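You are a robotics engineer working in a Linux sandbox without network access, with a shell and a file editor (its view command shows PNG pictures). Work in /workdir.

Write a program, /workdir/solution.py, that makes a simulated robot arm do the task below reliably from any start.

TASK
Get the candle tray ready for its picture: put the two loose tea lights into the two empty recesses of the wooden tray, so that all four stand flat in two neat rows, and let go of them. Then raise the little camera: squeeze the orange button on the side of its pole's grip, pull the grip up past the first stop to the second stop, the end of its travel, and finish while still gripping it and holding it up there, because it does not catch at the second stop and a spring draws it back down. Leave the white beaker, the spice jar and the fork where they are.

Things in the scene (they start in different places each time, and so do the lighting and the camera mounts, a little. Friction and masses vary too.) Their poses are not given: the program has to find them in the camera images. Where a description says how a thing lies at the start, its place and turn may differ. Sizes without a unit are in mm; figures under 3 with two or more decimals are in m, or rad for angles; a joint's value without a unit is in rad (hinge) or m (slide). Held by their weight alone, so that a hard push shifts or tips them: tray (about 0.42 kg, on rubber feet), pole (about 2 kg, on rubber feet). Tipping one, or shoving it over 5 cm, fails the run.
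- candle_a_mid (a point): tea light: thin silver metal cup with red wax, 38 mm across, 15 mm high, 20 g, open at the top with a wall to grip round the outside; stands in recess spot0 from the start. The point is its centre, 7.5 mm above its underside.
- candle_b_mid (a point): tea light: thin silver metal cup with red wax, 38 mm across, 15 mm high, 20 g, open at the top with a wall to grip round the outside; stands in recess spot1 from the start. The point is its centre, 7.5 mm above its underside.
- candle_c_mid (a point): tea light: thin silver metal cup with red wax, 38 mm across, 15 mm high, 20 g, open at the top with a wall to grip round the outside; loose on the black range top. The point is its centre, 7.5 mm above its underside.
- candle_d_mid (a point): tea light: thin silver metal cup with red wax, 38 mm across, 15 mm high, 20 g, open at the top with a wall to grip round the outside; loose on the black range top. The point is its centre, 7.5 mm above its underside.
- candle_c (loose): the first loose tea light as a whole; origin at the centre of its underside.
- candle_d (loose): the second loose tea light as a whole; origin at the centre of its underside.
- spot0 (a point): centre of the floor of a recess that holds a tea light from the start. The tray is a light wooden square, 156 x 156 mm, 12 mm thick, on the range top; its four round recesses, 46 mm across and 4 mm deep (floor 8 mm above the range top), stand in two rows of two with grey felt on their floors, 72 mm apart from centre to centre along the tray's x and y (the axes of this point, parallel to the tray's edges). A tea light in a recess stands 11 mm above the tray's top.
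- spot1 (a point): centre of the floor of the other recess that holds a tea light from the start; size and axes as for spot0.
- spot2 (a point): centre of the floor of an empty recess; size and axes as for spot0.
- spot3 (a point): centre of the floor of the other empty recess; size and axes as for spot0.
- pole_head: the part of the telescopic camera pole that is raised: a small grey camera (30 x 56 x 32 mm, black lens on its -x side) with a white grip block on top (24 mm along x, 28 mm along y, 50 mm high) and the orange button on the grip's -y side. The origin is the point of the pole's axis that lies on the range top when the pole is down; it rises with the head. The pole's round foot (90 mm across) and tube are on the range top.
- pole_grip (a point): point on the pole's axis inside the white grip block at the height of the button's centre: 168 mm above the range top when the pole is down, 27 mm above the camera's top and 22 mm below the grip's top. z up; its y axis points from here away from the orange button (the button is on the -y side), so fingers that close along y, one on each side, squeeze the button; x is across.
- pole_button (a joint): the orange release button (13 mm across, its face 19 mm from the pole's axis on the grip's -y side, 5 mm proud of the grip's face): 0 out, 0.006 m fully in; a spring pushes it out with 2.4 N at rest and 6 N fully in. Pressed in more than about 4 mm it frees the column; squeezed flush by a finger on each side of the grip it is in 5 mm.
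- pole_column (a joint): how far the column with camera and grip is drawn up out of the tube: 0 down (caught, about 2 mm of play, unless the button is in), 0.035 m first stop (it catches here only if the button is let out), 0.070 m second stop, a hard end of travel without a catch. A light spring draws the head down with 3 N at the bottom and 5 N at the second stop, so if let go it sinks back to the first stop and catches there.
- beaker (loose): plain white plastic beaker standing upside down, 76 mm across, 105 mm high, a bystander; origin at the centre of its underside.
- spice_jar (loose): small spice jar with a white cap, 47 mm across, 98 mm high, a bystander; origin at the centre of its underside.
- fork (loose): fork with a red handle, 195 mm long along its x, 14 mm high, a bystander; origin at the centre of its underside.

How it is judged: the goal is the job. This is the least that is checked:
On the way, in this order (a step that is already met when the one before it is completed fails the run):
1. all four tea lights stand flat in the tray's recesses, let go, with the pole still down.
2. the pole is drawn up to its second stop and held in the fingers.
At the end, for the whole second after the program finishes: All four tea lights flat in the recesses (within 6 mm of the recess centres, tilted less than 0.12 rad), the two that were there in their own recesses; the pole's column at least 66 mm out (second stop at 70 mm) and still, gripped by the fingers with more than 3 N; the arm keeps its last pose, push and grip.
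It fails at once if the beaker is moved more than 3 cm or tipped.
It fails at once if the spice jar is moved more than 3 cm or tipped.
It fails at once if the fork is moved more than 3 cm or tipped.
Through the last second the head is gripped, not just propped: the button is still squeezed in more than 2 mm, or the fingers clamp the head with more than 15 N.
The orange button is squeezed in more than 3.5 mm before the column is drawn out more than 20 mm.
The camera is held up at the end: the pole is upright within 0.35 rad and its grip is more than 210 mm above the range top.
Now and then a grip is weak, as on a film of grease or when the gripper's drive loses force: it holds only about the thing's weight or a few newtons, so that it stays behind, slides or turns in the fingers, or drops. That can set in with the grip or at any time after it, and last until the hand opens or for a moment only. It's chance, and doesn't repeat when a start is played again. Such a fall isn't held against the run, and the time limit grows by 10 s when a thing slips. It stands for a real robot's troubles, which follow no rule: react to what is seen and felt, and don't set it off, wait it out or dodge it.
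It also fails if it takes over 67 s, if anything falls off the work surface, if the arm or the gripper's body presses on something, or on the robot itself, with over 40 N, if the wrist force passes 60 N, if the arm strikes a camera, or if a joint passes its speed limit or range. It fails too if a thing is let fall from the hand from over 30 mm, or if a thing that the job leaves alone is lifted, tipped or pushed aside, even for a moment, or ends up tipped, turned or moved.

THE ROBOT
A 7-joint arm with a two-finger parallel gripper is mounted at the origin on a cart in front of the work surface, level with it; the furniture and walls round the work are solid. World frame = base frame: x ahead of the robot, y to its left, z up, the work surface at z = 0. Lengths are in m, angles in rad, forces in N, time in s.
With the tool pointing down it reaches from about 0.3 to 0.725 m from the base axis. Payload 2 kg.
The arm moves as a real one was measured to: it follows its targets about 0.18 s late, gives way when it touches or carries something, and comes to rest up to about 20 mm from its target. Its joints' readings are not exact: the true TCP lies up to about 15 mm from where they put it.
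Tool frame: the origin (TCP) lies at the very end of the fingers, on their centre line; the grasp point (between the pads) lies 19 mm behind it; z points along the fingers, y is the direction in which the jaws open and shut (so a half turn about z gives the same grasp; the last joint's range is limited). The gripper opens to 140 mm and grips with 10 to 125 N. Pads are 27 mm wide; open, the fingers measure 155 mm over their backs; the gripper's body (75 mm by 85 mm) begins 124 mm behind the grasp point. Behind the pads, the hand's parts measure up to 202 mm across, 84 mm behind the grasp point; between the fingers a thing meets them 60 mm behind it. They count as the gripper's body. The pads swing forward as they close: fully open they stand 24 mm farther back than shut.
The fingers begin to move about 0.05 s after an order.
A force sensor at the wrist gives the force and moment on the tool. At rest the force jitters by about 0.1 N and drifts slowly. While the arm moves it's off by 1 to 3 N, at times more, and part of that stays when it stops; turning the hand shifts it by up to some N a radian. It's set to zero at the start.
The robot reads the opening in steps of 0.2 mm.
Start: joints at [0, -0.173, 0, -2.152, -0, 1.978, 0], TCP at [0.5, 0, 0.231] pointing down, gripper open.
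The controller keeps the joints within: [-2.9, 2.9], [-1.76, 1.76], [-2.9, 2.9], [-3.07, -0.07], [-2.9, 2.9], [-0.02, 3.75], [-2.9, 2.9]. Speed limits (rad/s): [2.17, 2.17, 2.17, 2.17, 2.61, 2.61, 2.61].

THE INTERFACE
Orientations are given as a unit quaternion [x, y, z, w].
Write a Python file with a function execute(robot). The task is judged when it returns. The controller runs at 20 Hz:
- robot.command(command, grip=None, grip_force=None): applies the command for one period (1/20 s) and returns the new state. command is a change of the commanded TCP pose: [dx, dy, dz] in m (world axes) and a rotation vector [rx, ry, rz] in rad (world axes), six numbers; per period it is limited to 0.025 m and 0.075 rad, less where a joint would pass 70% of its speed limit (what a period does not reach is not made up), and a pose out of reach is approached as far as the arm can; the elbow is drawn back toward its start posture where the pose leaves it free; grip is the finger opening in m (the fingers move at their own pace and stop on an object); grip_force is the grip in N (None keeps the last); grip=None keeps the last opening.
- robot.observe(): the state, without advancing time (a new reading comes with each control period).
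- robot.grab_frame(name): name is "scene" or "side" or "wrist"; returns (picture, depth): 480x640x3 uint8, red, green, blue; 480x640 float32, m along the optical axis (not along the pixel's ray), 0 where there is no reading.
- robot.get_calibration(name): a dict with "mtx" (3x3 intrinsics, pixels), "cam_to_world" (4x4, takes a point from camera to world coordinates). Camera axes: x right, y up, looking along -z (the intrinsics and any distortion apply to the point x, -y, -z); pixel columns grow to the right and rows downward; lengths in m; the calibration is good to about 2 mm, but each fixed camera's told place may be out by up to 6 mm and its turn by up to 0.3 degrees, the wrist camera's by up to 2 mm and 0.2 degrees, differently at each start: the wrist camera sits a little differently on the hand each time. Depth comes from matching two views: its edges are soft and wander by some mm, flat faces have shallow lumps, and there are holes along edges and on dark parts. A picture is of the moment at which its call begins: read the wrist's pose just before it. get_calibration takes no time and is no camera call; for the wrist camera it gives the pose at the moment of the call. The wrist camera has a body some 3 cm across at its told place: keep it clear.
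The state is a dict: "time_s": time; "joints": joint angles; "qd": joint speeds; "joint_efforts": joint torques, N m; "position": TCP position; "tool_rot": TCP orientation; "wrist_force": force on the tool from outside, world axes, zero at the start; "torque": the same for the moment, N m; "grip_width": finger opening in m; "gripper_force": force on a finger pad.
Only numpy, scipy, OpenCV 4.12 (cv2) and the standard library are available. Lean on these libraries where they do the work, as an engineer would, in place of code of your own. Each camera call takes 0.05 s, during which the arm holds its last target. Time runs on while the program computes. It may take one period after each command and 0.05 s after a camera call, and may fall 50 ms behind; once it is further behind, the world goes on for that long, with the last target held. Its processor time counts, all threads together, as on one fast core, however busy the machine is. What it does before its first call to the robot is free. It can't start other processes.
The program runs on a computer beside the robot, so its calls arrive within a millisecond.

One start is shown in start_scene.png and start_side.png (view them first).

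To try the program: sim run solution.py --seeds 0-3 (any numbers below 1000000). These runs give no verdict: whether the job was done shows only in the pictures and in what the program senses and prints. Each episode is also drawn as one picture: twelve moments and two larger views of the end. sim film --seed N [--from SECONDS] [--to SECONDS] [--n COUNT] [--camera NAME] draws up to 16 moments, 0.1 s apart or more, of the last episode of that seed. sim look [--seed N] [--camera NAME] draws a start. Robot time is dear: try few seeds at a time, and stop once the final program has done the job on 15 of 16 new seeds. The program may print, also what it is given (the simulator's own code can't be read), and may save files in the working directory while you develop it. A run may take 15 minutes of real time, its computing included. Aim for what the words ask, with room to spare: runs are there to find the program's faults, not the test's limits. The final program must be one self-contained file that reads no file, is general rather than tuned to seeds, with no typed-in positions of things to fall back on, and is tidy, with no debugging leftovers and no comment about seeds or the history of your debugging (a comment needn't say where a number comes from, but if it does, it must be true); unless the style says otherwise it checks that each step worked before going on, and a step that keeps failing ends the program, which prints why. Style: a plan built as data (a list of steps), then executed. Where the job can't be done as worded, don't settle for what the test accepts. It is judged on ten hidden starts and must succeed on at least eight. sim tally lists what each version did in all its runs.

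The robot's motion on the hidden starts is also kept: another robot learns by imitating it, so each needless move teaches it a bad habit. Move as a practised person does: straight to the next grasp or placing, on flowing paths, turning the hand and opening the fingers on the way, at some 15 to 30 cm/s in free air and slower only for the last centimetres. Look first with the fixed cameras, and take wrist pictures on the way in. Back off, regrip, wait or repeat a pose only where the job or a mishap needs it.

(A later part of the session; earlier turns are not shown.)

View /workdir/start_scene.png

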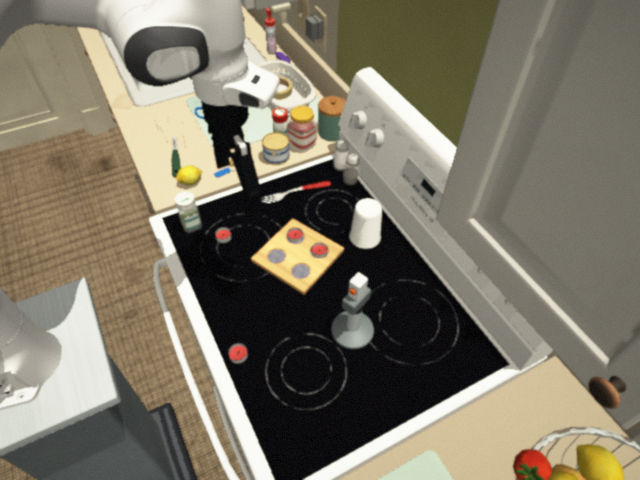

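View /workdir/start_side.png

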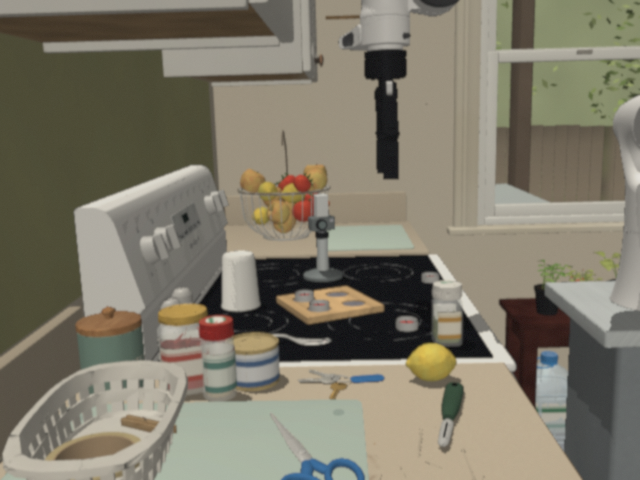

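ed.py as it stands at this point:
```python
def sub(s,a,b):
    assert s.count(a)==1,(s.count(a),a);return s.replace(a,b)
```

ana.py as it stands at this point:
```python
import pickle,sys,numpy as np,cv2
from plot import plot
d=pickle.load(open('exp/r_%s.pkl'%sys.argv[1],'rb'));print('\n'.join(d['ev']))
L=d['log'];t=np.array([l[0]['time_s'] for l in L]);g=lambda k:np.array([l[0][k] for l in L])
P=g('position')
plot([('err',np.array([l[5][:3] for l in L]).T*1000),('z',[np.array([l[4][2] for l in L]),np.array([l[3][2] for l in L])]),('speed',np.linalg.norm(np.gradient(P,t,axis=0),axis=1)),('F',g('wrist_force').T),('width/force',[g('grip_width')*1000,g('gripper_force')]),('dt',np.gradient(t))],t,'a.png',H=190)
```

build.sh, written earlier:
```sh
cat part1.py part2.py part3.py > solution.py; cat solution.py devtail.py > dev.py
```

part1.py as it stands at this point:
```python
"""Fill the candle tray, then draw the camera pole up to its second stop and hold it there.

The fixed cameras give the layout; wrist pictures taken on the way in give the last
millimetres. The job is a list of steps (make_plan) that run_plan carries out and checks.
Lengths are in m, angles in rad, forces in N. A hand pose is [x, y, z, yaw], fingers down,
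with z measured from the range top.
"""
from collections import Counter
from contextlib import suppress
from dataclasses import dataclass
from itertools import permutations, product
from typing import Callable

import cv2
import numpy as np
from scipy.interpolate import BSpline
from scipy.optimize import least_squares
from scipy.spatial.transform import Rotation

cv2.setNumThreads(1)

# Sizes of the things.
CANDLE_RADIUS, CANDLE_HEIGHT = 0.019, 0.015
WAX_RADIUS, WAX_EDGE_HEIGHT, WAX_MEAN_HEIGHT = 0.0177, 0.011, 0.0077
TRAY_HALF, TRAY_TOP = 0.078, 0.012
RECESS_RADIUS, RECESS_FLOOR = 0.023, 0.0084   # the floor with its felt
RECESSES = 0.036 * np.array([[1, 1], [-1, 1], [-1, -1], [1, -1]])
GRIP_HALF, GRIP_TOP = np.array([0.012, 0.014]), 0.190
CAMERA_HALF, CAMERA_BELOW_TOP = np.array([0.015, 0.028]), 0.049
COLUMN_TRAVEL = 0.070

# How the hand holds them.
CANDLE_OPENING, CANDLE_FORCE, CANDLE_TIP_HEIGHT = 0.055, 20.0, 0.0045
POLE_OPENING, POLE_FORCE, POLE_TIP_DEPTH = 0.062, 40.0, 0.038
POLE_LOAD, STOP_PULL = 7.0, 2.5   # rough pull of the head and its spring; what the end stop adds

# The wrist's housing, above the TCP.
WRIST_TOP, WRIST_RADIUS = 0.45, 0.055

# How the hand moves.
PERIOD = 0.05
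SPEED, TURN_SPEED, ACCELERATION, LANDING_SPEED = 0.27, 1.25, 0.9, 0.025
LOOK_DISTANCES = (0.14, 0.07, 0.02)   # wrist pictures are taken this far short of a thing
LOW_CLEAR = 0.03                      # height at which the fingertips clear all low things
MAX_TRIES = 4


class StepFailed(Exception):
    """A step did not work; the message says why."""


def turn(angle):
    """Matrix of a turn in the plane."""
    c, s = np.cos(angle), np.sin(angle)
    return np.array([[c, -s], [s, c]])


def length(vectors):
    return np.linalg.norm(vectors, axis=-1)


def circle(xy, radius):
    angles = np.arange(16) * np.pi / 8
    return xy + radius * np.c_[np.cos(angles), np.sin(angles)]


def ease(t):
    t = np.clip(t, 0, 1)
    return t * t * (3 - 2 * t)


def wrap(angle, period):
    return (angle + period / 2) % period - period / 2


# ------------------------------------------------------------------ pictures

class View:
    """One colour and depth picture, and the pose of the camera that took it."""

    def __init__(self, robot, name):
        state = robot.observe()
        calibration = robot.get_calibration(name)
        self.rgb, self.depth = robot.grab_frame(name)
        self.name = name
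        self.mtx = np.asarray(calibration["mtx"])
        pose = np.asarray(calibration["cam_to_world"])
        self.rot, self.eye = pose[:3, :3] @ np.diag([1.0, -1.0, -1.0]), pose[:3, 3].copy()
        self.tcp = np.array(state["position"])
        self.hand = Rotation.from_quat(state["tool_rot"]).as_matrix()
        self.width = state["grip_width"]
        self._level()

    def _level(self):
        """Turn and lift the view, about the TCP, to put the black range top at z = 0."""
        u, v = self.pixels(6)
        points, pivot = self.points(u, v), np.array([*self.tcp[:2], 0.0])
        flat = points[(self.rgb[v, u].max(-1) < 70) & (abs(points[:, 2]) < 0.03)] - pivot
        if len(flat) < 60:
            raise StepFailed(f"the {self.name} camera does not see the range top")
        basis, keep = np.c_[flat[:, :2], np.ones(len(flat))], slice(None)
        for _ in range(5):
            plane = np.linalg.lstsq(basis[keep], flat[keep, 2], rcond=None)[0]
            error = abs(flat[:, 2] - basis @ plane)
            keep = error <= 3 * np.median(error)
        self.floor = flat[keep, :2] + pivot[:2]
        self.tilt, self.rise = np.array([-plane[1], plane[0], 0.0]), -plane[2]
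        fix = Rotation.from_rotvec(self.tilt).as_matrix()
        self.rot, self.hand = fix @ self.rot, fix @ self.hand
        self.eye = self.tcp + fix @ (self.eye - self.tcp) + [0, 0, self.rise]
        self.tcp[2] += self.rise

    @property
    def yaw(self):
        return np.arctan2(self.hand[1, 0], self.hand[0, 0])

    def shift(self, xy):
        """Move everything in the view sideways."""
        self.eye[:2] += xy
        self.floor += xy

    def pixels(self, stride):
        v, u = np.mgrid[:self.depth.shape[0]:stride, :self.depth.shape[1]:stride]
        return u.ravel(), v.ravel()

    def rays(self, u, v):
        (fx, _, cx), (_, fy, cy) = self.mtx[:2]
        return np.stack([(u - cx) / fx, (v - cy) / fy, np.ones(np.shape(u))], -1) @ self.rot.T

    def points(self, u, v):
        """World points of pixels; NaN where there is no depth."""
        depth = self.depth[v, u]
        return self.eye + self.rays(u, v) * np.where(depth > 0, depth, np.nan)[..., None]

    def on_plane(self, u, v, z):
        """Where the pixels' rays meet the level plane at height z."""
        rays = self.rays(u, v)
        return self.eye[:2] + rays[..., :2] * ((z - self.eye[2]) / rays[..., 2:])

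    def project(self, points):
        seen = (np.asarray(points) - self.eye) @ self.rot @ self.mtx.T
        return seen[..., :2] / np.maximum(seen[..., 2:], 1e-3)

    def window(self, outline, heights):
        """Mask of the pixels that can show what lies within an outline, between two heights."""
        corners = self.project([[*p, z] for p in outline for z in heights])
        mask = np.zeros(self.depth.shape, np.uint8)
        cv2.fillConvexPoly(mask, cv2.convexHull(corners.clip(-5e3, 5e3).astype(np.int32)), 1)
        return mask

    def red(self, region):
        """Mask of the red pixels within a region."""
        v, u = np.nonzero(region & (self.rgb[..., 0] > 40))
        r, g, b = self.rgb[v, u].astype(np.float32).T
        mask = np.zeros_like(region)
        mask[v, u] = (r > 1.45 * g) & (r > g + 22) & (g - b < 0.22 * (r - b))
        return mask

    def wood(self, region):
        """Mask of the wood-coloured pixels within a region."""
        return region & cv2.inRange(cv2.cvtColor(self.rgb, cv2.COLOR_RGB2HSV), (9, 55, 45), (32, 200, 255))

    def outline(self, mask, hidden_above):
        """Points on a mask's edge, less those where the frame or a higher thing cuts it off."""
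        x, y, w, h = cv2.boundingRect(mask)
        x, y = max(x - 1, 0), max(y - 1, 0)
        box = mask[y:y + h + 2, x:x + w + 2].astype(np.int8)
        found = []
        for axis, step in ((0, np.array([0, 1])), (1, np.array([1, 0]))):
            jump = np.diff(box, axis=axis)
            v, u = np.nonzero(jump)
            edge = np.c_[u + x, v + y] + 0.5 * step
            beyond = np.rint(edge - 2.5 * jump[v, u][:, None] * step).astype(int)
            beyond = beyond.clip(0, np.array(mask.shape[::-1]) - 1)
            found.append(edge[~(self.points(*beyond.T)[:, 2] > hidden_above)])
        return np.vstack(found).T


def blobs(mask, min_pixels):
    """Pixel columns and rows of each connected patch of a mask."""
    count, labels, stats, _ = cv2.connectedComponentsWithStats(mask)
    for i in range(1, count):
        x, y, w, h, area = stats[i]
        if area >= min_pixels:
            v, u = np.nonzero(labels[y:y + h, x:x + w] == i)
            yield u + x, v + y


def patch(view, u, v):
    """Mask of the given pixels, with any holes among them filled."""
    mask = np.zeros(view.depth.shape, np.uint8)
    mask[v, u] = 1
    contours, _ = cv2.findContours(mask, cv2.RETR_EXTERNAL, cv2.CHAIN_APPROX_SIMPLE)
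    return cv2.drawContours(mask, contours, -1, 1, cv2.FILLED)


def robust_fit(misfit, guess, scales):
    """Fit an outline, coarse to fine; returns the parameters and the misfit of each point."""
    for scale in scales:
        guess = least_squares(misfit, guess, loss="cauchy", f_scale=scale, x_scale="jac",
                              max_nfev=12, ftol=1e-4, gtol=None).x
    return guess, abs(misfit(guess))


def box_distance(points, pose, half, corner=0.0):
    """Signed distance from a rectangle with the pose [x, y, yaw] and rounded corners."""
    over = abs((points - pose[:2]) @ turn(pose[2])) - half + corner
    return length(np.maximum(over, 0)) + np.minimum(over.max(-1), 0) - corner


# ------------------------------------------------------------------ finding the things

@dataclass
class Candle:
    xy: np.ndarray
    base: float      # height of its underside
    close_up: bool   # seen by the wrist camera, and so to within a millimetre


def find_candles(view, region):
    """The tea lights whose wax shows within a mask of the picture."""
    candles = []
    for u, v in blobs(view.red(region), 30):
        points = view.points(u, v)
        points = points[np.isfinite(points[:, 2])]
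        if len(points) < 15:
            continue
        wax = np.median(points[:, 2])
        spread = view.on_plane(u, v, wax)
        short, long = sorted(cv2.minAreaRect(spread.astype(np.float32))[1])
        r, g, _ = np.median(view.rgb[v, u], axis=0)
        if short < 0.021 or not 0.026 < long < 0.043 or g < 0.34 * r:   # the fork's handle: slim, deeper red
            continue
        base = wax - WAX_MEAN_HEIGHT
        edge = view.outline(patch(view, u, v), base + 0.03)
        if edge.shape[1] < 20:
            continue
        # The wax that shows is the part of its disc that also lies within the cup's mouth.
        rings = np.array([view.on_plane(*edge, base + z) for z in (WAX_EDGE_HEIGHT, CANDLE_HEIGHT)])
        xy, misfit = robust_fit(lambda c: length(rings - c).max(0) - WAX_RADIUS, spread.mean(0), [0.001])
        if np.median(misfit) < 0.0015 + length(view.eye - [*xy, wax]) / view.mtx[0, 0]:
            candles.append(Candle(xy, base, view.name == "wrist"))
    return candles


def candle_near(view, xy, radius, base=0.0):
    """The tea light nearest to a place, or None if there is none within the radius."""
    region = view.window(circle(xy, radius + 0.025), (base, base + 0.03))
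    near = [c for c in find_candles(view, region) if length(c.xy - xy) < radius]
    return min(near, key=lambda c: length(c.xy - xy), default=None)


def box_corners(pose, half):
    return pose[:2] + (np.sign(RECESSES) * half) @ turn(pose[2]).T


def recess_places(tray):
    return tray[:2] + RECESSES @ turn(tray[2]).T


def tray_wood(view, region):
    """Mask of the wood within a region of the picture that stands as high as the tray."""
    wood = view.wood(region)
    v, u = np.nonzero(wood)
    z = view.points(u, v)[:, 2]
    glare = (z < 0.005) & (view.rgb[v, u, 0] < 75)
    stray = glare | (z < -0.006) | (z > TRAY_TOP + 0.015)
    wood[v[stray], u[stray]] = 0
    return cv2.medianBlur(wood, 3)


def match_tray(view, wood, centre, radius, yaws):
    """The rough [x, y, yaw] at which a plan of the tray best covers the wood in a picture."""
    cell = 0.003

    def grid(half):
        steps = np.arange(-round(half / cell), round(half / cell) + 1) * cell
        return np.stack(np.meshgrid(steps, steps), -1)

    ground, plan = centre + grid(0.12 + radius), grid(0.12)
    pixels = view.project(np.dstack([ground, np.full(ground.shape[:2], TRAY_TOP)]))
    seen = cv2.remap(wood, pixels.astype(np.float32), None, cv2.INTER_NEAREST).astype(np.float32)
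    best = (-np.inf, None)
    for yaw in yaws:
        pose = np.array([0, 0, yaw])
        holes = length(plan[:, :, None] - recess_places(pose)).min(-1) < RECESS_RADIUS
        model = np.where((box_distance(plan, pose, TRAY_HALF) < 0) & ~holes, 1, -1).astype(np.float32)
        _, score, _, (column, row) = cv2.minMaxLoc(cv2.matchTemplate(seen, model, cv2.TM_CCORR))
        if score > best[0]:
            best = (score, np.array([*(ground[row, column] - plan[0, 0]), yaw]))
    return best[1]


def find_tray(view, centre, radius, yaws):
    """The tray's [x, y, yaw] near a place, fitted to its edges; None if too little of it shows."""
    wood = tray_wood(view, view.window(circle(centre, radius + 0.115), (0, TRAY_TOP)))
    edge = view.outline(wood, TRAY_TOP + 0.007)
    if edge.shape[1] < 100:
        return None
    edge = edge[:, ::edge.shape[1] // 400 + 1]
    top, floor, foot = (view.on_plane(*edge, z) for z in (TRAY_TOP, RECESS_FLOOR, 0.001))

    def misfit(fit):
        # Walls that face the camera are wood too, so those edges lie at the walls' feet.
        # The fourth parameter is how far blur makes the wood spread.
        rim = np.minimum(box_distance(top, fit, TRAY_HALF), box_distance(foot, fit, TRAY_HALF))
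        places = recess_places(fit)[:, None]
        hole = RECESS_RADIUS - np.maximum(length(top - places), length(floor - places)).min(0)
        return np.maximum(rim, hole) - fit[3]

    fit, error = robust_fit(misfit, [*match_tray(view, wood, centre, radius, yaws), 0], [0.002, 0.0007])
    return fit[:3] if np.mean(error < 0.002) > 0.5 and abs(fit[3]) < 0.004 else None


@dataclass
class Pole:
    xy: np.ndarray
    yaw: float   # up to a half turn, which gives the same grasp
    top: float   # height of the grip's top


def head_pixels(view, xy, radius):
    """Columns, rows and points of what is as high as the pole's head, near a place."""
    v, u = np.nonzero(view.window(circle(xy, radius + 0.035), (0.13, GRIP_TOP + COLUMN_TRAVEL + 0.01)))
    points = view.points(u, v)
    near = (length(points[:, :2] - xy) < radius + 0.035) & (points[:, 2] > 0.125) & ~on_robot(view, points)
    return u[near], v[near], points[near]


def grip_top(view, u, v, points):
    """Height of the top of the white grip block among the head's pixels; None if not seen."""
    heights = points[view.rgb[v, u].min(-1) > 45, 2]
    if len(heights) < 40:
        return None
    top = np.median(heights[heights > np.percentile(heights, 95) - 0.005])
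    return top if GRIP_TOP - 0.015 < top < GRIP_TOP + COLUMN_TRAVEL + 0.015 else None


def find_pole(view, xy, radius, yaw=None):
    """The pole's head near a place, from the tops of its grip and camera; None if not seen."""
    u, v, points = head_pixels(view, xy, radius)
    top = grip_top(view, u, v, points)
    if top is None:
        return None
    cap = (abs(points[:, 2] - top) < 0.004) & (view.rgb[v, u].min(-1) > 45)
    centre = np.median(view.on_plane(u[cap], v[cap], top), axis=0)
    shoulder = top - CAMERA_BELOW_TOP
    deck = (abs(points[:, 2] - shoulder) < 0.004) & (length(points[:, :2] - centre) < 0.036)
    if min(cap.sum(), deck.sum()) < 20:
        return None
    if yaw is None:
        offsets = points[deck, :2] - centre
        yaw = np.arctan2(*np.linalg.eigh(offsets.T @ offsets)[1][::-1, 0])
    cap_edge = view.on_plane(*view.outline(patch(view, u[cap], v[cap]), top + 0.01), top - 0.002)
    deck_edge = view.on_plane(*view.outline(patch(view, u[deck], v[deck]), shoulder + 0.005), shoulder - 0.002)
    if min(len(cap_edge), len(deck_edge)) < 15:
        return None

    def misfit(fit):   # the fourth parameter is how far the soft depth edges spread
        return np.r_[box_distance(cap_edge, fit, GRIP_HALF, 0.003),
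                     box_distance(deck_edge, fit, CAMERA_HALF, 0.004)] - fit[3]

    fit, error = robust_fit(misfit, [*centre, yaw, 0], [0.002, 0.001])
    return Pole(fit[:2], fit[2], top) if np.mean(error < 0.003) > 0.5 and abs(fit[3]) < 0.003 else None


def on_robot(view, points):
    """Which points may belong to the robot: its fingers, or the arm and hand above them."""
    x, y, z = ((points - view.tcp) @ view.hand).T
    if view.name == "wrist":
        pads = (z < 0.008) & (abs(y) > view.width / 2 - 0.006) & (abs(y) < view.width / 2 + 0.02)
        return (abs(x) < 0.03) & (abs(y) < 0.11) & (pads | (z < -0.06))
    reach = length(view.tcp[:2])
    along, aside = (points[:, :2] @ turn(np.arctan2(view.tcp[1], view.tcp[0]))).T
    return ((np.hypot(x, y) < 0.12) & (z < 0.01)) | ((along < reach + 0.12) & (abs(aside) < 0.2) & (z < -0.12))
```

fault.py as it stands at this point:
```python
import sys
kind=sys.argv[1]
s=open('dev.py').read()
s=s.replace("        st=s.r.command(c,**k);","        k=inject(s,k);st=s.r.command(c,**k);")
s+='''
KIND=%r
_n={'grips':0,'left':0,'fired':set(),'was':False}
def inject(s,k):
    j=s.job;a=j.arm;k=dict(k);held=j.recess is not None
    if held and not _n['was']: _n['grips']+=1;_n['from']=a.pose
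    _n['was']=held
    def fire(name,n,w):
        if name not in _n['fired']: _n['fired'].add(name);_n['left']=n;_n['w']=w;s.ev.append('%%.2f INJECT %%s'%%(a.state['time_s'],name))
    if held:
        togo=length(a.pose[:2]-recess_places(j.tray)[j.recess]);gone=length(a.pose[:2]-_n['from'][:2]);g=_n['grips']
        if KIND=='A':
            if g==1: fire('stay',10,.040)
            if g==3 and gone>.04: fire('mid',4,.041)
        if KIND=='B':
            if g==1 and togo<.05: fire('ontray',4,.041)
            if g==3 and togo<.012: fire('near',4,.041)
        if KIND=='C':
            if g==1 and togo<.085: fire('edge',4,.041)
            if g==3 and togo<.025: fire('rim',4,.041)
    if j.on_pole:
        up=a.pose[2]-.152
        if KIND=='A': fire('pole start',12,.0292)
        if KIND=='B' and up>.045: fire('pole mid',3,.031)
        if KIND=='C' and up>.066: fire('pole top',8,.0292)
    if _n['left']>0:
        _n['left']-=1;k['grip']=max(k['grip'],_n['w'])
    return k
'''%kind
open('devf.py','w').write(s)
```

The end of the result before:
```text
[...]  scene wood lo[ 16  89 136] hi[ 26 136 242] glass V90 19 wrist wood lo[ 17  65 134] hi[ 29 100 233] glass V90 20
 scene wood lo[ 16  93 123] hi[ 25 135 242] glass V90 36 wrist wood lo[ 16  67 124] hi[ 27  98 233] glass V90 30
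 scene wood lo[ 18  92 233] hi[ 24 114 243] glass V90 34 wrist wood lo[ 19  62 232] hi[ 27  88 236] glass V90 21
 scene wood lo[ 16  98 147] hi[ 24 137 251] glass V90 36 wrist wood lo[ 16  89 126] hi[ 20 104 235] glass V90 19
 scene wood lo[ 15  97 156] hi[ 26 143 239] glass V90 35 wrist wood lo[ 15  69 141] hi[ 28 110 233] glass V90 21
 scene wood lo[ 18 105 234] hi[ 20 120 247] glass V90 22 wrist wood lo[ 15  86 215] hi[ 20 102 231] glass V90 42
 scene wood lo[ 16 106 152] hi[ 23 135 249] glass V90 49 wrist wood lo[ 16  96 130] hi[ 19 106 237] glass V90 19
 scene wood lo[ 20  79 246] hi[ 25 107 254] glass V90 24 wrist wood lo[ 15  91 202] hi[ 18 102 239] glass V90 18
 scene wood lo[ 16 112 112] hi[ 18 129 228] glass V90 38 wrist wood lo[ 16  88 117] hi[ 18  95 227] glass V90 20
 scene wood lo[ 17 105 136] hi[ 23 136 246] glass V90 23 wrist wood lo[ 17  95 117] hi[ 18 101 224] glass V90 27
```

```bash
cd /workdir; python3 - <<'E'
from ed import sub
s=open('part1.py').read()
s=sub(s,'''        return region & cv2.inRange(cv2.cvtColor(self.rgb, cv2.COLOR_RGB2HSV), (9, 55, 45), (32, 200, 255))
''','''        hsv = cv2.cvtColor(self.rgb, cv2.COLOR_RGB2HSV)
        washed_out = cv2.inRange(hsv, (9, 35, 225), (38, 200, 255))
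        return region & (cv2.inRange(hsv, (9, 55, 45), (34, 200, 255)) | washed_out)
''')
open('part1.py','w').write(s)
s=open('fault.py').read()
s=sub(s,"    if j.on_pole:\n","""        if KIND=='D':
            if g in (1,3) and box_distance(a.pose[:2],j.tray,TRAY_HALF)<(.05 if g==1 else .036) and gone>.02: fire('lean%%d'%%g,4,.041)
    if j.on_pole:
""")
s=sub(s,"        if KIND=='C' and up","        if KIND=='D': fire('grease',60,.039)\n        if KIND=='E' and up>.05: fire('grease',60,.039)\n        if KIND=='C' and up")
s=sub(s,"    if _n['left']>0:","    if k['grip']>.05: _n['left']=0\n    if _n['left']>0:")
s=sub(s,"s+='''","s=s.replace('st=s.r.command(c,**k);a=','st=spoof(s.r.command(c,**k));a=').replace('def observe(s): return s.r.observe()','def observe(s): return spoof(s.r.observe())')\ns+='''\ndef spoof(st):\n    return dict(st,grip_width=.028,gripper_force=40.) if 'grease' in _n['fired'] and _n['left']>0 else st")
open('fault.py','w').write(s)
E
sh build.sh; rm exp/r_*; for k in A:20 C:5 D:21-22 E:23; do python3 fault.py ${k%:*}; sim run devf.py --seeds ${k#*:}; done; for f in exp/r_*; do t=${f#exp/r_}; echo == $t; python3 ana.py ${t%.pkl} | grep -v "find_tray\|plan_path"| sed -n '/INJECT/,$p' | grep -v "FAIL travel" | cut -c1-100; cp a.png a_${t%.pkl}.png; done
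```

```text
seed 20: ran (21.67 s, 0.22 s of it while the program computed)
  peaks (forces smoothed over 0.04 s; joint_speed as a share of its limit): {'wrist_N': 11.5, 'joint_speed': 0.48}
  printed:
    Failed to set the first tea light in its recess: the tea light slipped out of the fingers.
    Failed to set the second tea light in its recess: the tea light slipped out of the fingers.
    Failed to draw the pole up to its second stop: the fingers have too little force on the grip.
    Done: four tea lights stand in the tray and the camera is held at the second stop.
    tag 536_329 end 20.27 sight [0.  0.3]
seed 20 drawn, picture: /workdir/pics/film_32_20.png
1 run
seed 5: ran (22.09 s, 0.29 s of it while the program computed)
  peaks (forces smoothed over 0.04 s; joint_speed as a share of its limit): {'wrist_N': 13.62, 'joint_speed': 0.37}
  printed:
    Failed to set the first tea light in its recess: the tea light slipped out of the fingers.
    Failed to set the second tea light in its recess: the tea light slipped out of the fingers.
    Failed to draw the pole up to its second stop: the fingers have too little force on the grip.
    Done: four tea lights stand in the tray and the camera is held at the second stop.
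    tag 485_307 end 20.73 sight [ 0.  -0.3]
seed 5 drawn, picture: /workdir/pics/film_33_5.png
1 run
seed 21: ran (24.52 s, 0.67 s of it while the program computed)
  peaks (forces smoothed over 0.04 s; joint_speed as a share of its limit): {'wrist_N': 12.11, 'joint_speed': 0.48}
  printed:
    Failed to set the first tea light in its recess: the tea light slipped out of the fingers.
    Failed to set the first tea light in its recess: the tea light does not stand flat in its recess.
    Failed to draw the pole up to its second stop: the head does not come along: the grip slides in the fingers.
    Done: four tea lights stand in the tray and the camera is held at the second stop.
    tag 577_212 end 23.03 sight [0.  0.7]
seed 22: ran (26.17 s, 0.27 s of it while the program computed)
  peaks (forces smoothed over 0.04 s; joint_speed as a share of its limit): {'wrist_N': 13.05, 'joint_speed': 0.42}
  printed:
    Failed to set the first tea light in its recess: the tea light slipped out of the fingers.
    Failed to set the second tea light in its recess: the tea light slipped out of the fingers.
    Failed to set the second tea light in its recess: the tea light does not stand flat in its recess.
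    Failed to draw the pole up to its second stop: the head does not come along: the grip slides in the fingers.
    Done: four tea lights stand in the tray and the camera is held at the second stop.
    tag 614_221 end 24.74 sight [0.  0.7]
seed 21 drawn, picture: /workdir/pics/film_35_21.png
seed 22 drawn, picture: /workdir/pics/film_35_22.png
2 run
seed 23: ran (19.42 s, 0.23 s of it while the program computed)
  peaks (forces smoothed over 0.04 s; joint_speed as a share of its limit): {'wrist_N': 12.87, 'joint_speed': 0.42}
  printed:
    Failed to draw the pole up to its second stop: the head does not come along: the grip slides in the fingers.
    Done: four tea lights stand in the tray and the camera is held at the second stop.
    tag 518_303 end 18.07 sight [0.  0.5]
seed 23 drawn, picture: /workdir/pics/film_36_23.png
1 run
== 485_307.pkl
4.17 INJECT edge
4.47   candle_near [462.6  66.8] b12.9 (14 ms)
4.52 FAIL place_candle the tea light slipped out of the fingers
4.52 recover_candle 
4.92 look_round 
5.02 pick_candle 
5.02 travel [ 461.8   67.4   17.  -837.3]
5.33   candle_near [462.6  67.7] b12.4 (14 ms)
5.78   candle_near [462.2  66.9] b12.4 (16 ms)
6.38   arrived off [-0.8 -0.4 -0.2 -0. ] at [ 460.8   65.9   16.8 -837.3]
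6.67 place_candle 
6.67 travel [ 456.1   86.5   12.1 -837.3]
6.92   candle_near [461.7  66.2] b13.3 (8 ms)
7.53   candle_near [455.6  83.7] b42.7 (15 ms)
8.22   arrived off [ 0.2 -0.2  1.8  0.9] at [ 455.7   85.9   13.  -836.4]
8.43   candle_near [456.8  86.2] b8.5 (13 ms)
8.43 pick_candle 
8.43 travel [ 543.1  177.4    4.5 -837.3]
8.97   candle_near [544.1 177.5] b-0.1 (16 ms)
9.32   candle_near [545.  177.1] b-0.1 (11 ms)
9.57   candle_near [545.9 177.1] b-0.1 (11 ms)
10.18   arrived off [-0.1 -0.2  0.1  0.1] at [ 545.2  176.4    4.6 -837.1]
10.47 place_candle 
10.47 travel [ 445.6   15.1   12.1 -837.3]
11.28   candle_near [528.2 137.6] b63.4 (12 ms)
11.57   candle_near [486.6  70.2] b65.6 (16 ms)
11.72 INJECT rim
11.88   candle_near [452.5  20. ] b38.7 (12 ms)
12.07 FAIL place_candle the tea light slipped out of the fingers
12.07 recover_candle 
12.43 look_round 
12.53 grip_pole 
12.53 travel [ 552.7 -312.4  151.9 -950.1]
14.03   find_pole [ 544.8 -306.5] yaw -55.2 top 190.5 (23 ms)
14.28   find_pole [ 543.8 -307.7] yaw -54.4 top 190.7 (27 ms)
14.53   find_pole [ 543.1 -307.6] yaw -55.1 top 190.7 (24 ms)
15.38   arrived off [-0.2  0.3  1.6  3. ] at [ 543.1 -307.1  154.3 -958.2]
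15.72 raise_pole 
16.73 INJECT pole top
16.82 FAIL raise_pole the fingers have too little force on the grip
16.82 recover_pole 
17.77   find_pole [ 543.4 -307.7] yaw -54.7 top 224.2 (26 ms)
17.77 grip_pole 
17.77 travel [ 543.6 -307.5  186.2 -954.9]
17.88   find_pole [ 543.2 -307.8] yaw -54.8 top 224.1 (20 ms)
18.73   arrived off [-0.   0.2  1.2 -0.5] at [ 543.5 -307.4  187.3 -957.4]
19.07 raise_pole 
== 518_303.pkl
14.53 INJECT grease
14.68 FAIL raise_pole the head does not come along: the grip slides in the fingers
14.68 recover_pole 
15.12   find_pole [ 597.4 -303.5] yaw -60.3 top 223.6 (36 ms)
15.12 grip_pole 
15.12 travel [  597.   -303.7   185.6 -1052.5]
15.22   find_pole [ 597.3 -303.4] yaw -60.1 top 223.7 (15 ms)
16.02   arrived off [ 0.7 -1.2  0.9 -0.1] at [  597.5  -304.9   186.6 -1049.7]
16.38 raise_pole 
== 536_329.pkl
2.17 INJECT stay
2.77 FAIL place_candle the tea light slipped out of the fingers
2.77 recover_candle 
3.12 look_round 
3.23 pick_candle 
3.23 travel [445.4  51.6   4.5   1.5]
3.33   candle_near [445.4  51.6] b-0.0 (11 ms)
3.88   candle_near [445.9  52.4] b0.1 (8 ms)
4.47   arrived off [-0.   0.9  0.7  1.7] at [445.8  53.3   5.3   3.2]
4.78 place_candle 
4.78 travel [ 495.9 -115.9   12.1    1.5]
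5.47   candle_near [457.6  21.6] b44.3 (9 ms)
5.78   candle_near [476.1 -51.7] b60.6 (10 ms)
6.08   candle_near [ 489.9 -105.8] b45.4 (14 ms)
6.58   arrived off [-0.2 -0.8  1.2 -1. ] at [ 492.8 -118.3   12.5    0.5]
6.78   candle_near [ 494.1 -117.8] b8.3 (13 ms)
6.78 pick_candle 
6.78 travel [574.1  78.6   4.5 106.3]
7.62   candle_near [572.9  81.9] b-0.1 (12 ms)
7.88   candle_near [574.3  82.4] b-0.0 (11 ms)
8.18   candle_near [575.4  82.8] b-0.1 (12 ms)
8.72   arrived off [-0.4  0.9  1.3  0.6] at [575.1  83.3   5.8 106.8]
9.03 place_candle 
9.03 travel [ 511.9 -186.9   12.1 -417.3]
9.72 INJECT mid
10.03 FAIL place_candle the tea light slipped out of the fingers
10.03 recover_candle 
10.38 look_round 
10.47 pick_candle 
10.47 travel [ 559.6   -3.5    4.5 -784.4]
10.88   candle_near [560.2  -3. ] b0.1 (11 ms)
11.12   candle_near [560.6  -2.8] b0.0 (11 ms)
11.43   candle_near [561.3  -2.2] b-0.0 (10 ms)
12.03   arrived off [-0.5  0.1  0.4  0.6] at [ 560.6   -2.3    4.9 -783.7]
12.32 place_candle 
12.32 travel [ 512.4 -188.4   12.1 -679.6]
13.18   candle_near [550.5 -63.4] b67.1 (14 ms)
13.43   candle_near [ 529.7 -122.6] b65.2 (20 ms)
13.72   candle_near [ 514.2 -180.5] b46.8 (15 ms)
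14.28   arrived off [ 0.2 -0.8  1.3 -2.4] at [ 510.1 -188.9   13.4 -682.1]
14.47   candle_near [ 510.7 -188.6] b8.4 (8 ms)
14.47 grip_pole 
14.47 travel [ 505.7 -334.5  151.8 -727.4]
15.53   find_pole None (9 ms)
15.82   find_pole None (11 ms)
16.18   find_pole [ 499.3 -330.2] yaw -43.5 top 190.4 (25 ms)
17.02   arrived off [ 0.5 -0.2  1.4  0.6] at [ 499.7 -330.6  153.8 -758.8]
17.38 raise_pole 
17.38 INJECT pole start
17.48 FAIL raise_pole the fingers have too little force on the grip
17.48 recover_pole 
17.98   find_pole [ 500.1 -329.6] yaw -44.3 top 190.4 (41 ms)
17.98 grip_pole 
17.98 travel [ 499.9 -329.8  152.4 -773.8]
18.07   find_pole [ 500.  -329.4] yaw -43.3 top 190.4 (32 ms)
18.27   arrived off [-0.8  0.2 -0.3 -3.1] at [ 499.1 -329.5  152.1 -758. ]
18.62 raise_pole 
== 577_212.pkl
3.10 INJECT lean1
3.25   candle_near [499.3  49.2] b50.3 (9 ms)
3.45 FAIL place_candle the tea light slipped out of the fingers
3.45 recover_candle 
3.80 look_round 
3.96 pick_candle 
3.96 travel [ 509.6   47.7   10.2 -627.5]
4.36   candle_near [509.8  48.4] b5.7 (10 ms)
4.61   candle_near [509.7  49.1] b5.8 (9 ms)
4.91   candle_near [510.   50.2] b5.8 (10 ms)
5.46   arrived off [-0.6 -0.6  0.8  1.5] at [ 509.1   49.3   11.  -626. ]
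5.76 place_candle 
5.76 travel [ 569.5   29.4   12.1 -627.5]
6.01   candle_near [509.3  50.4] b6.3 (13 ms)
6.36   candle_near [523.5  47.9] b42.0 (17 ms)
6.81   candle_near [563.1  32.7] b42.6 (12 ms)
7.21   arrived off [ 0.8 -0.2  5.  -2.2] at [ 570.6   28.7   17.2 -629.7]
7.41   candle_near [571.9  28.5] b9.8 (11 ms)
7.41 FAIL place_candle the tea light does not stand flat in its recess
7.41 recover_candle 
7.61 look_round 
7.78 pick_candle 
7.78 travel [ 571.6   28.2   14.3 -627.5]
7.88   candle_near [572.   28.7] b9.9 (11 ms)
8.18   arrived off [-1.9  0.3  1.1 -2.3] at [ 569.8   28.5   15.4 -629.8]
8.48 place_candle 
8.48 travel [ 569.8   30.1   12.1 -627.5]
8.73   candle_near [571.8  27.9] b9.9 (10 ms)
9.18   candle_near [572.9  29.3] b48.8 (9 ms)
9.83   arrived off [-1.3 -0.1  1.8  1.4] at [ 566.5   29.9   14.1 -626.1]
10.03   candle_near [568.6  28.8] b8.3 (13 ms)
10.03 pick_candle 
10.03 travel [ 487.  -390.5    4.8 -627.5]
11.88   candle_near [ 483.5 -385.2] b0.2 (9 ms)
12.13   candle_near [ 482.6 -384.9] b0.1 (11 ms)
12.38   candle_near [ 481.6 -384.4] b0.2 (11 ms)
12.98   arrived off [-0.5 -0.4  1.5 -2.6] at [ 480.9 -385.     6.3 -630.2]
13.28 place_candle 
13.28 travel [ 527.7  -29.4   12.1 -627.5]
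14.93   candle_near [ 599.6 -148.3] b94.3 (15 ms)
15.23   candle_near [569.2 -79.6] b78.1 (11 ms)
15.53   candle_near [533.8 -37.8] b44.3 (15 ms)
16.08   arrived off [-1.2 -0.4  1.3  2.5] at [ 525.5  -30.3   14.8 -625. ]
16.28   candle_near [525.7 -29.5] b8.4 (13 ms)
16.28 grip_pole 
16.28 travel [ 490.8 -221.6  151.8 -624.5]
17.43   find_pole [ 485.1 -212.8] yaw -32.5 top 189.6 (33 ms)
17.73   find_pole [ 487.  -212.7] yaw -34.5 top 190.3 (19 ms)
18.08   find_pole [ 486.3 -212.7] yaw -35.1 top 190.3 (23 ms)
18.88   arrived off [0.1 0.7 1.6 4.9] at [ 485.9 -212.6  153.8 -608.4]
19.23 raise_pole 
19.23 INJECT grease
19.53 FAIL raise_pole the head does not come along: the grip slides in the fingers
19.53 recover_pole 
20.18   find_pole [ 486.8 -212.3] yaw -34.1 top 190.2 (32 ms)
20.18 grip_pole 
20.18 travel [ 486.4 -212.9  152.2 -595.7]
20.28   find_pole [ 486.9 -212.5] yaw -34.2 top 190.3 (24 ms)
21.03   arrived off [-0.   0.2  1.6 -2.6] at [ 486.5 -212.9  153.9 -599.1]
21.38 raise_pole 
== 614_221.pkl
3.09 INJECT lean1
3.19   candle_near [569.8  50.5] b51.3 (12 ms)
3.44 FAIL place_candle the tea light slipped out of the fingers
3.44 recover_candle 
3.79 look_round 
3.89 pick_candle 
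3.89 travel [ 574.8   24.3   16.9 -533.2]
3.99   candle_near [575.2  24.8] b12.4 (11 ms)
4.54   candle_near [575.6  24.8] b12.4 (12 ms)
5.09   arrived off [ 0.6 -0.6  1.5 -0.3] at [ 575.9   23.6   18.4 -533.5]
5.39 place_candle 
5.39 travel [ 571.3   -7.1   12.1 -533.2]
5.64   candle_near [575.3  24.4] b13.2 (8 ms)
5.84   candle_near [577.2  23.7] b30.9 (11 ms)
6.24   candle_near [572.4  -5.7] b46.3 (11 ms)
6.79   arrived off [ 0.2  1.   1.4 -1.3] at [ 571.5   -6.7   12.3 -534.5]
6.99   candle_near [572.   -5.9] b8.4 (12 ms)
6.99 pick_candle 
6.99 travel [ 512.5 -362.4    5.3 -533.2]
8.39   candle_near None (4 ms)
8.64   candle_near None (4 ms)
8.94   candle_near [ 507.5 -353.4] b0.1 (12 ms)
9.59   arrived off [-0.4 -0.6  1.4  2.3] at [ 506.8 -354.6    6.  -531. ]
9.89 place_candle 
9.89 travel [ 590.8  -76.3   12.1 -533.2]
11.09   candle_near [ 514.6 -189.3] b56.8 (11 ms)
11.24 INJECT lean3
11.34   candle_near [ 542.5 -128.7] b62.6 (11 ms)
11.59 FAIL place_candle the tea light slipped out of the fingers
11.59 recover_candle 
11.94 look_round 
12.04 pick_candle 
12.04 travel [ 546.  -122.8   13.6 -532.2]
12.14   candle_near None (7 ms)
12.39   candle_near [ 553.3 -113.4] b6.6 (8 ms)
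12.79   candle_near [ 550.6 -112.9] b8.0 (14 ms)
13.39   arrived off [ 0.4 -0.1  0.5 -1.7] at [ 550.6 -113.6   13.  -533.9]
13.69 place_candle 
13.69 travel [ 589.8  -76.8   12.1 -532.2]
13.94   candle_near [ 551.9 -109.1] b9.3 (10 ms)
14.24   candle_near [ 557.8 -106.1] b37.8 (9 ms)
14.69   candle_near [583.6 -79.1] b43.9 (11 ms)
15.04   arrived off [1.2 0.7 8.  1.1] at [ 590.2  -79.9   19.8 -531.1]
15.24   candle_near [595.9 -74.4] b10.2 (13 ms)
15.24 FAIL place_candle the tea light does not stand flat in its recess
15.24 recover_candle 
15.44 look_round 
15.54 pick_candle 
15.54 travel [ 594.4  -76.9   14.7 -532.2]
15.64   candle_near [595.9 -74.3] b10.2 (9 ms)
16.09   arrived off [-0.9  0.9  1.1  2.7] at [ 593.5  -76.1   15.9 -529.5]
16.39 place_candle 
16.39 travel [ 590.   -76.5   12.1 -532.2]
16.64   candle_near [594.2 -76.7] b10.4 (13 ms)
17.09   candle_near [593.3 -76.9] b50.5 (16 ms)
17.79   arrived off [-0.8  0.1  1.6 -1.8] at [ 588.5  -77.5   13.4 -534. ]
17.99   candle_near [590. -77.] b8.3 (17 ms)
17.99 grip_pole 
17.99 travel [ 627.6 -226.7  150.9 -498.8]
19.09   find_pole [ 627.9 -220.3] yaw -32.1 top 190.2 (28 ms)
19.34   find_pole [ 626.4 -221.7] yaw -33.6 top 190.4 (19 ms)
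19.69   find_pole [ 626.5 -221.8] yaw -32.5 top 190.3 (19 ms)
20.54   arrived off [-0.4  0.6  0.7 -2.4] at [ 625.7 -221.9  153.  -569.2]
20.89 raise_pole 
20.89 INJECT grease
21.29 FAIL raise_pole the head does not come along: the grip slides in the fingers
21.29 recover_pole 
21.74   find_pole [ 626.9 -221.7] yaw -32.3 top 190.3 (25 ms)
21.74 grip_pole 
21.74 travel [ 626.5 -222.3  152.3 -564.1]
21.84   find_pole [ 626.9 -221.6] yaw -32.4 top 190.3 (39 ms)
22.64   arrived off [0.6 0.1 1.  0.4] at [ 627.1 -222.2  153.3 -565.3]
22.99 raise_pole
```

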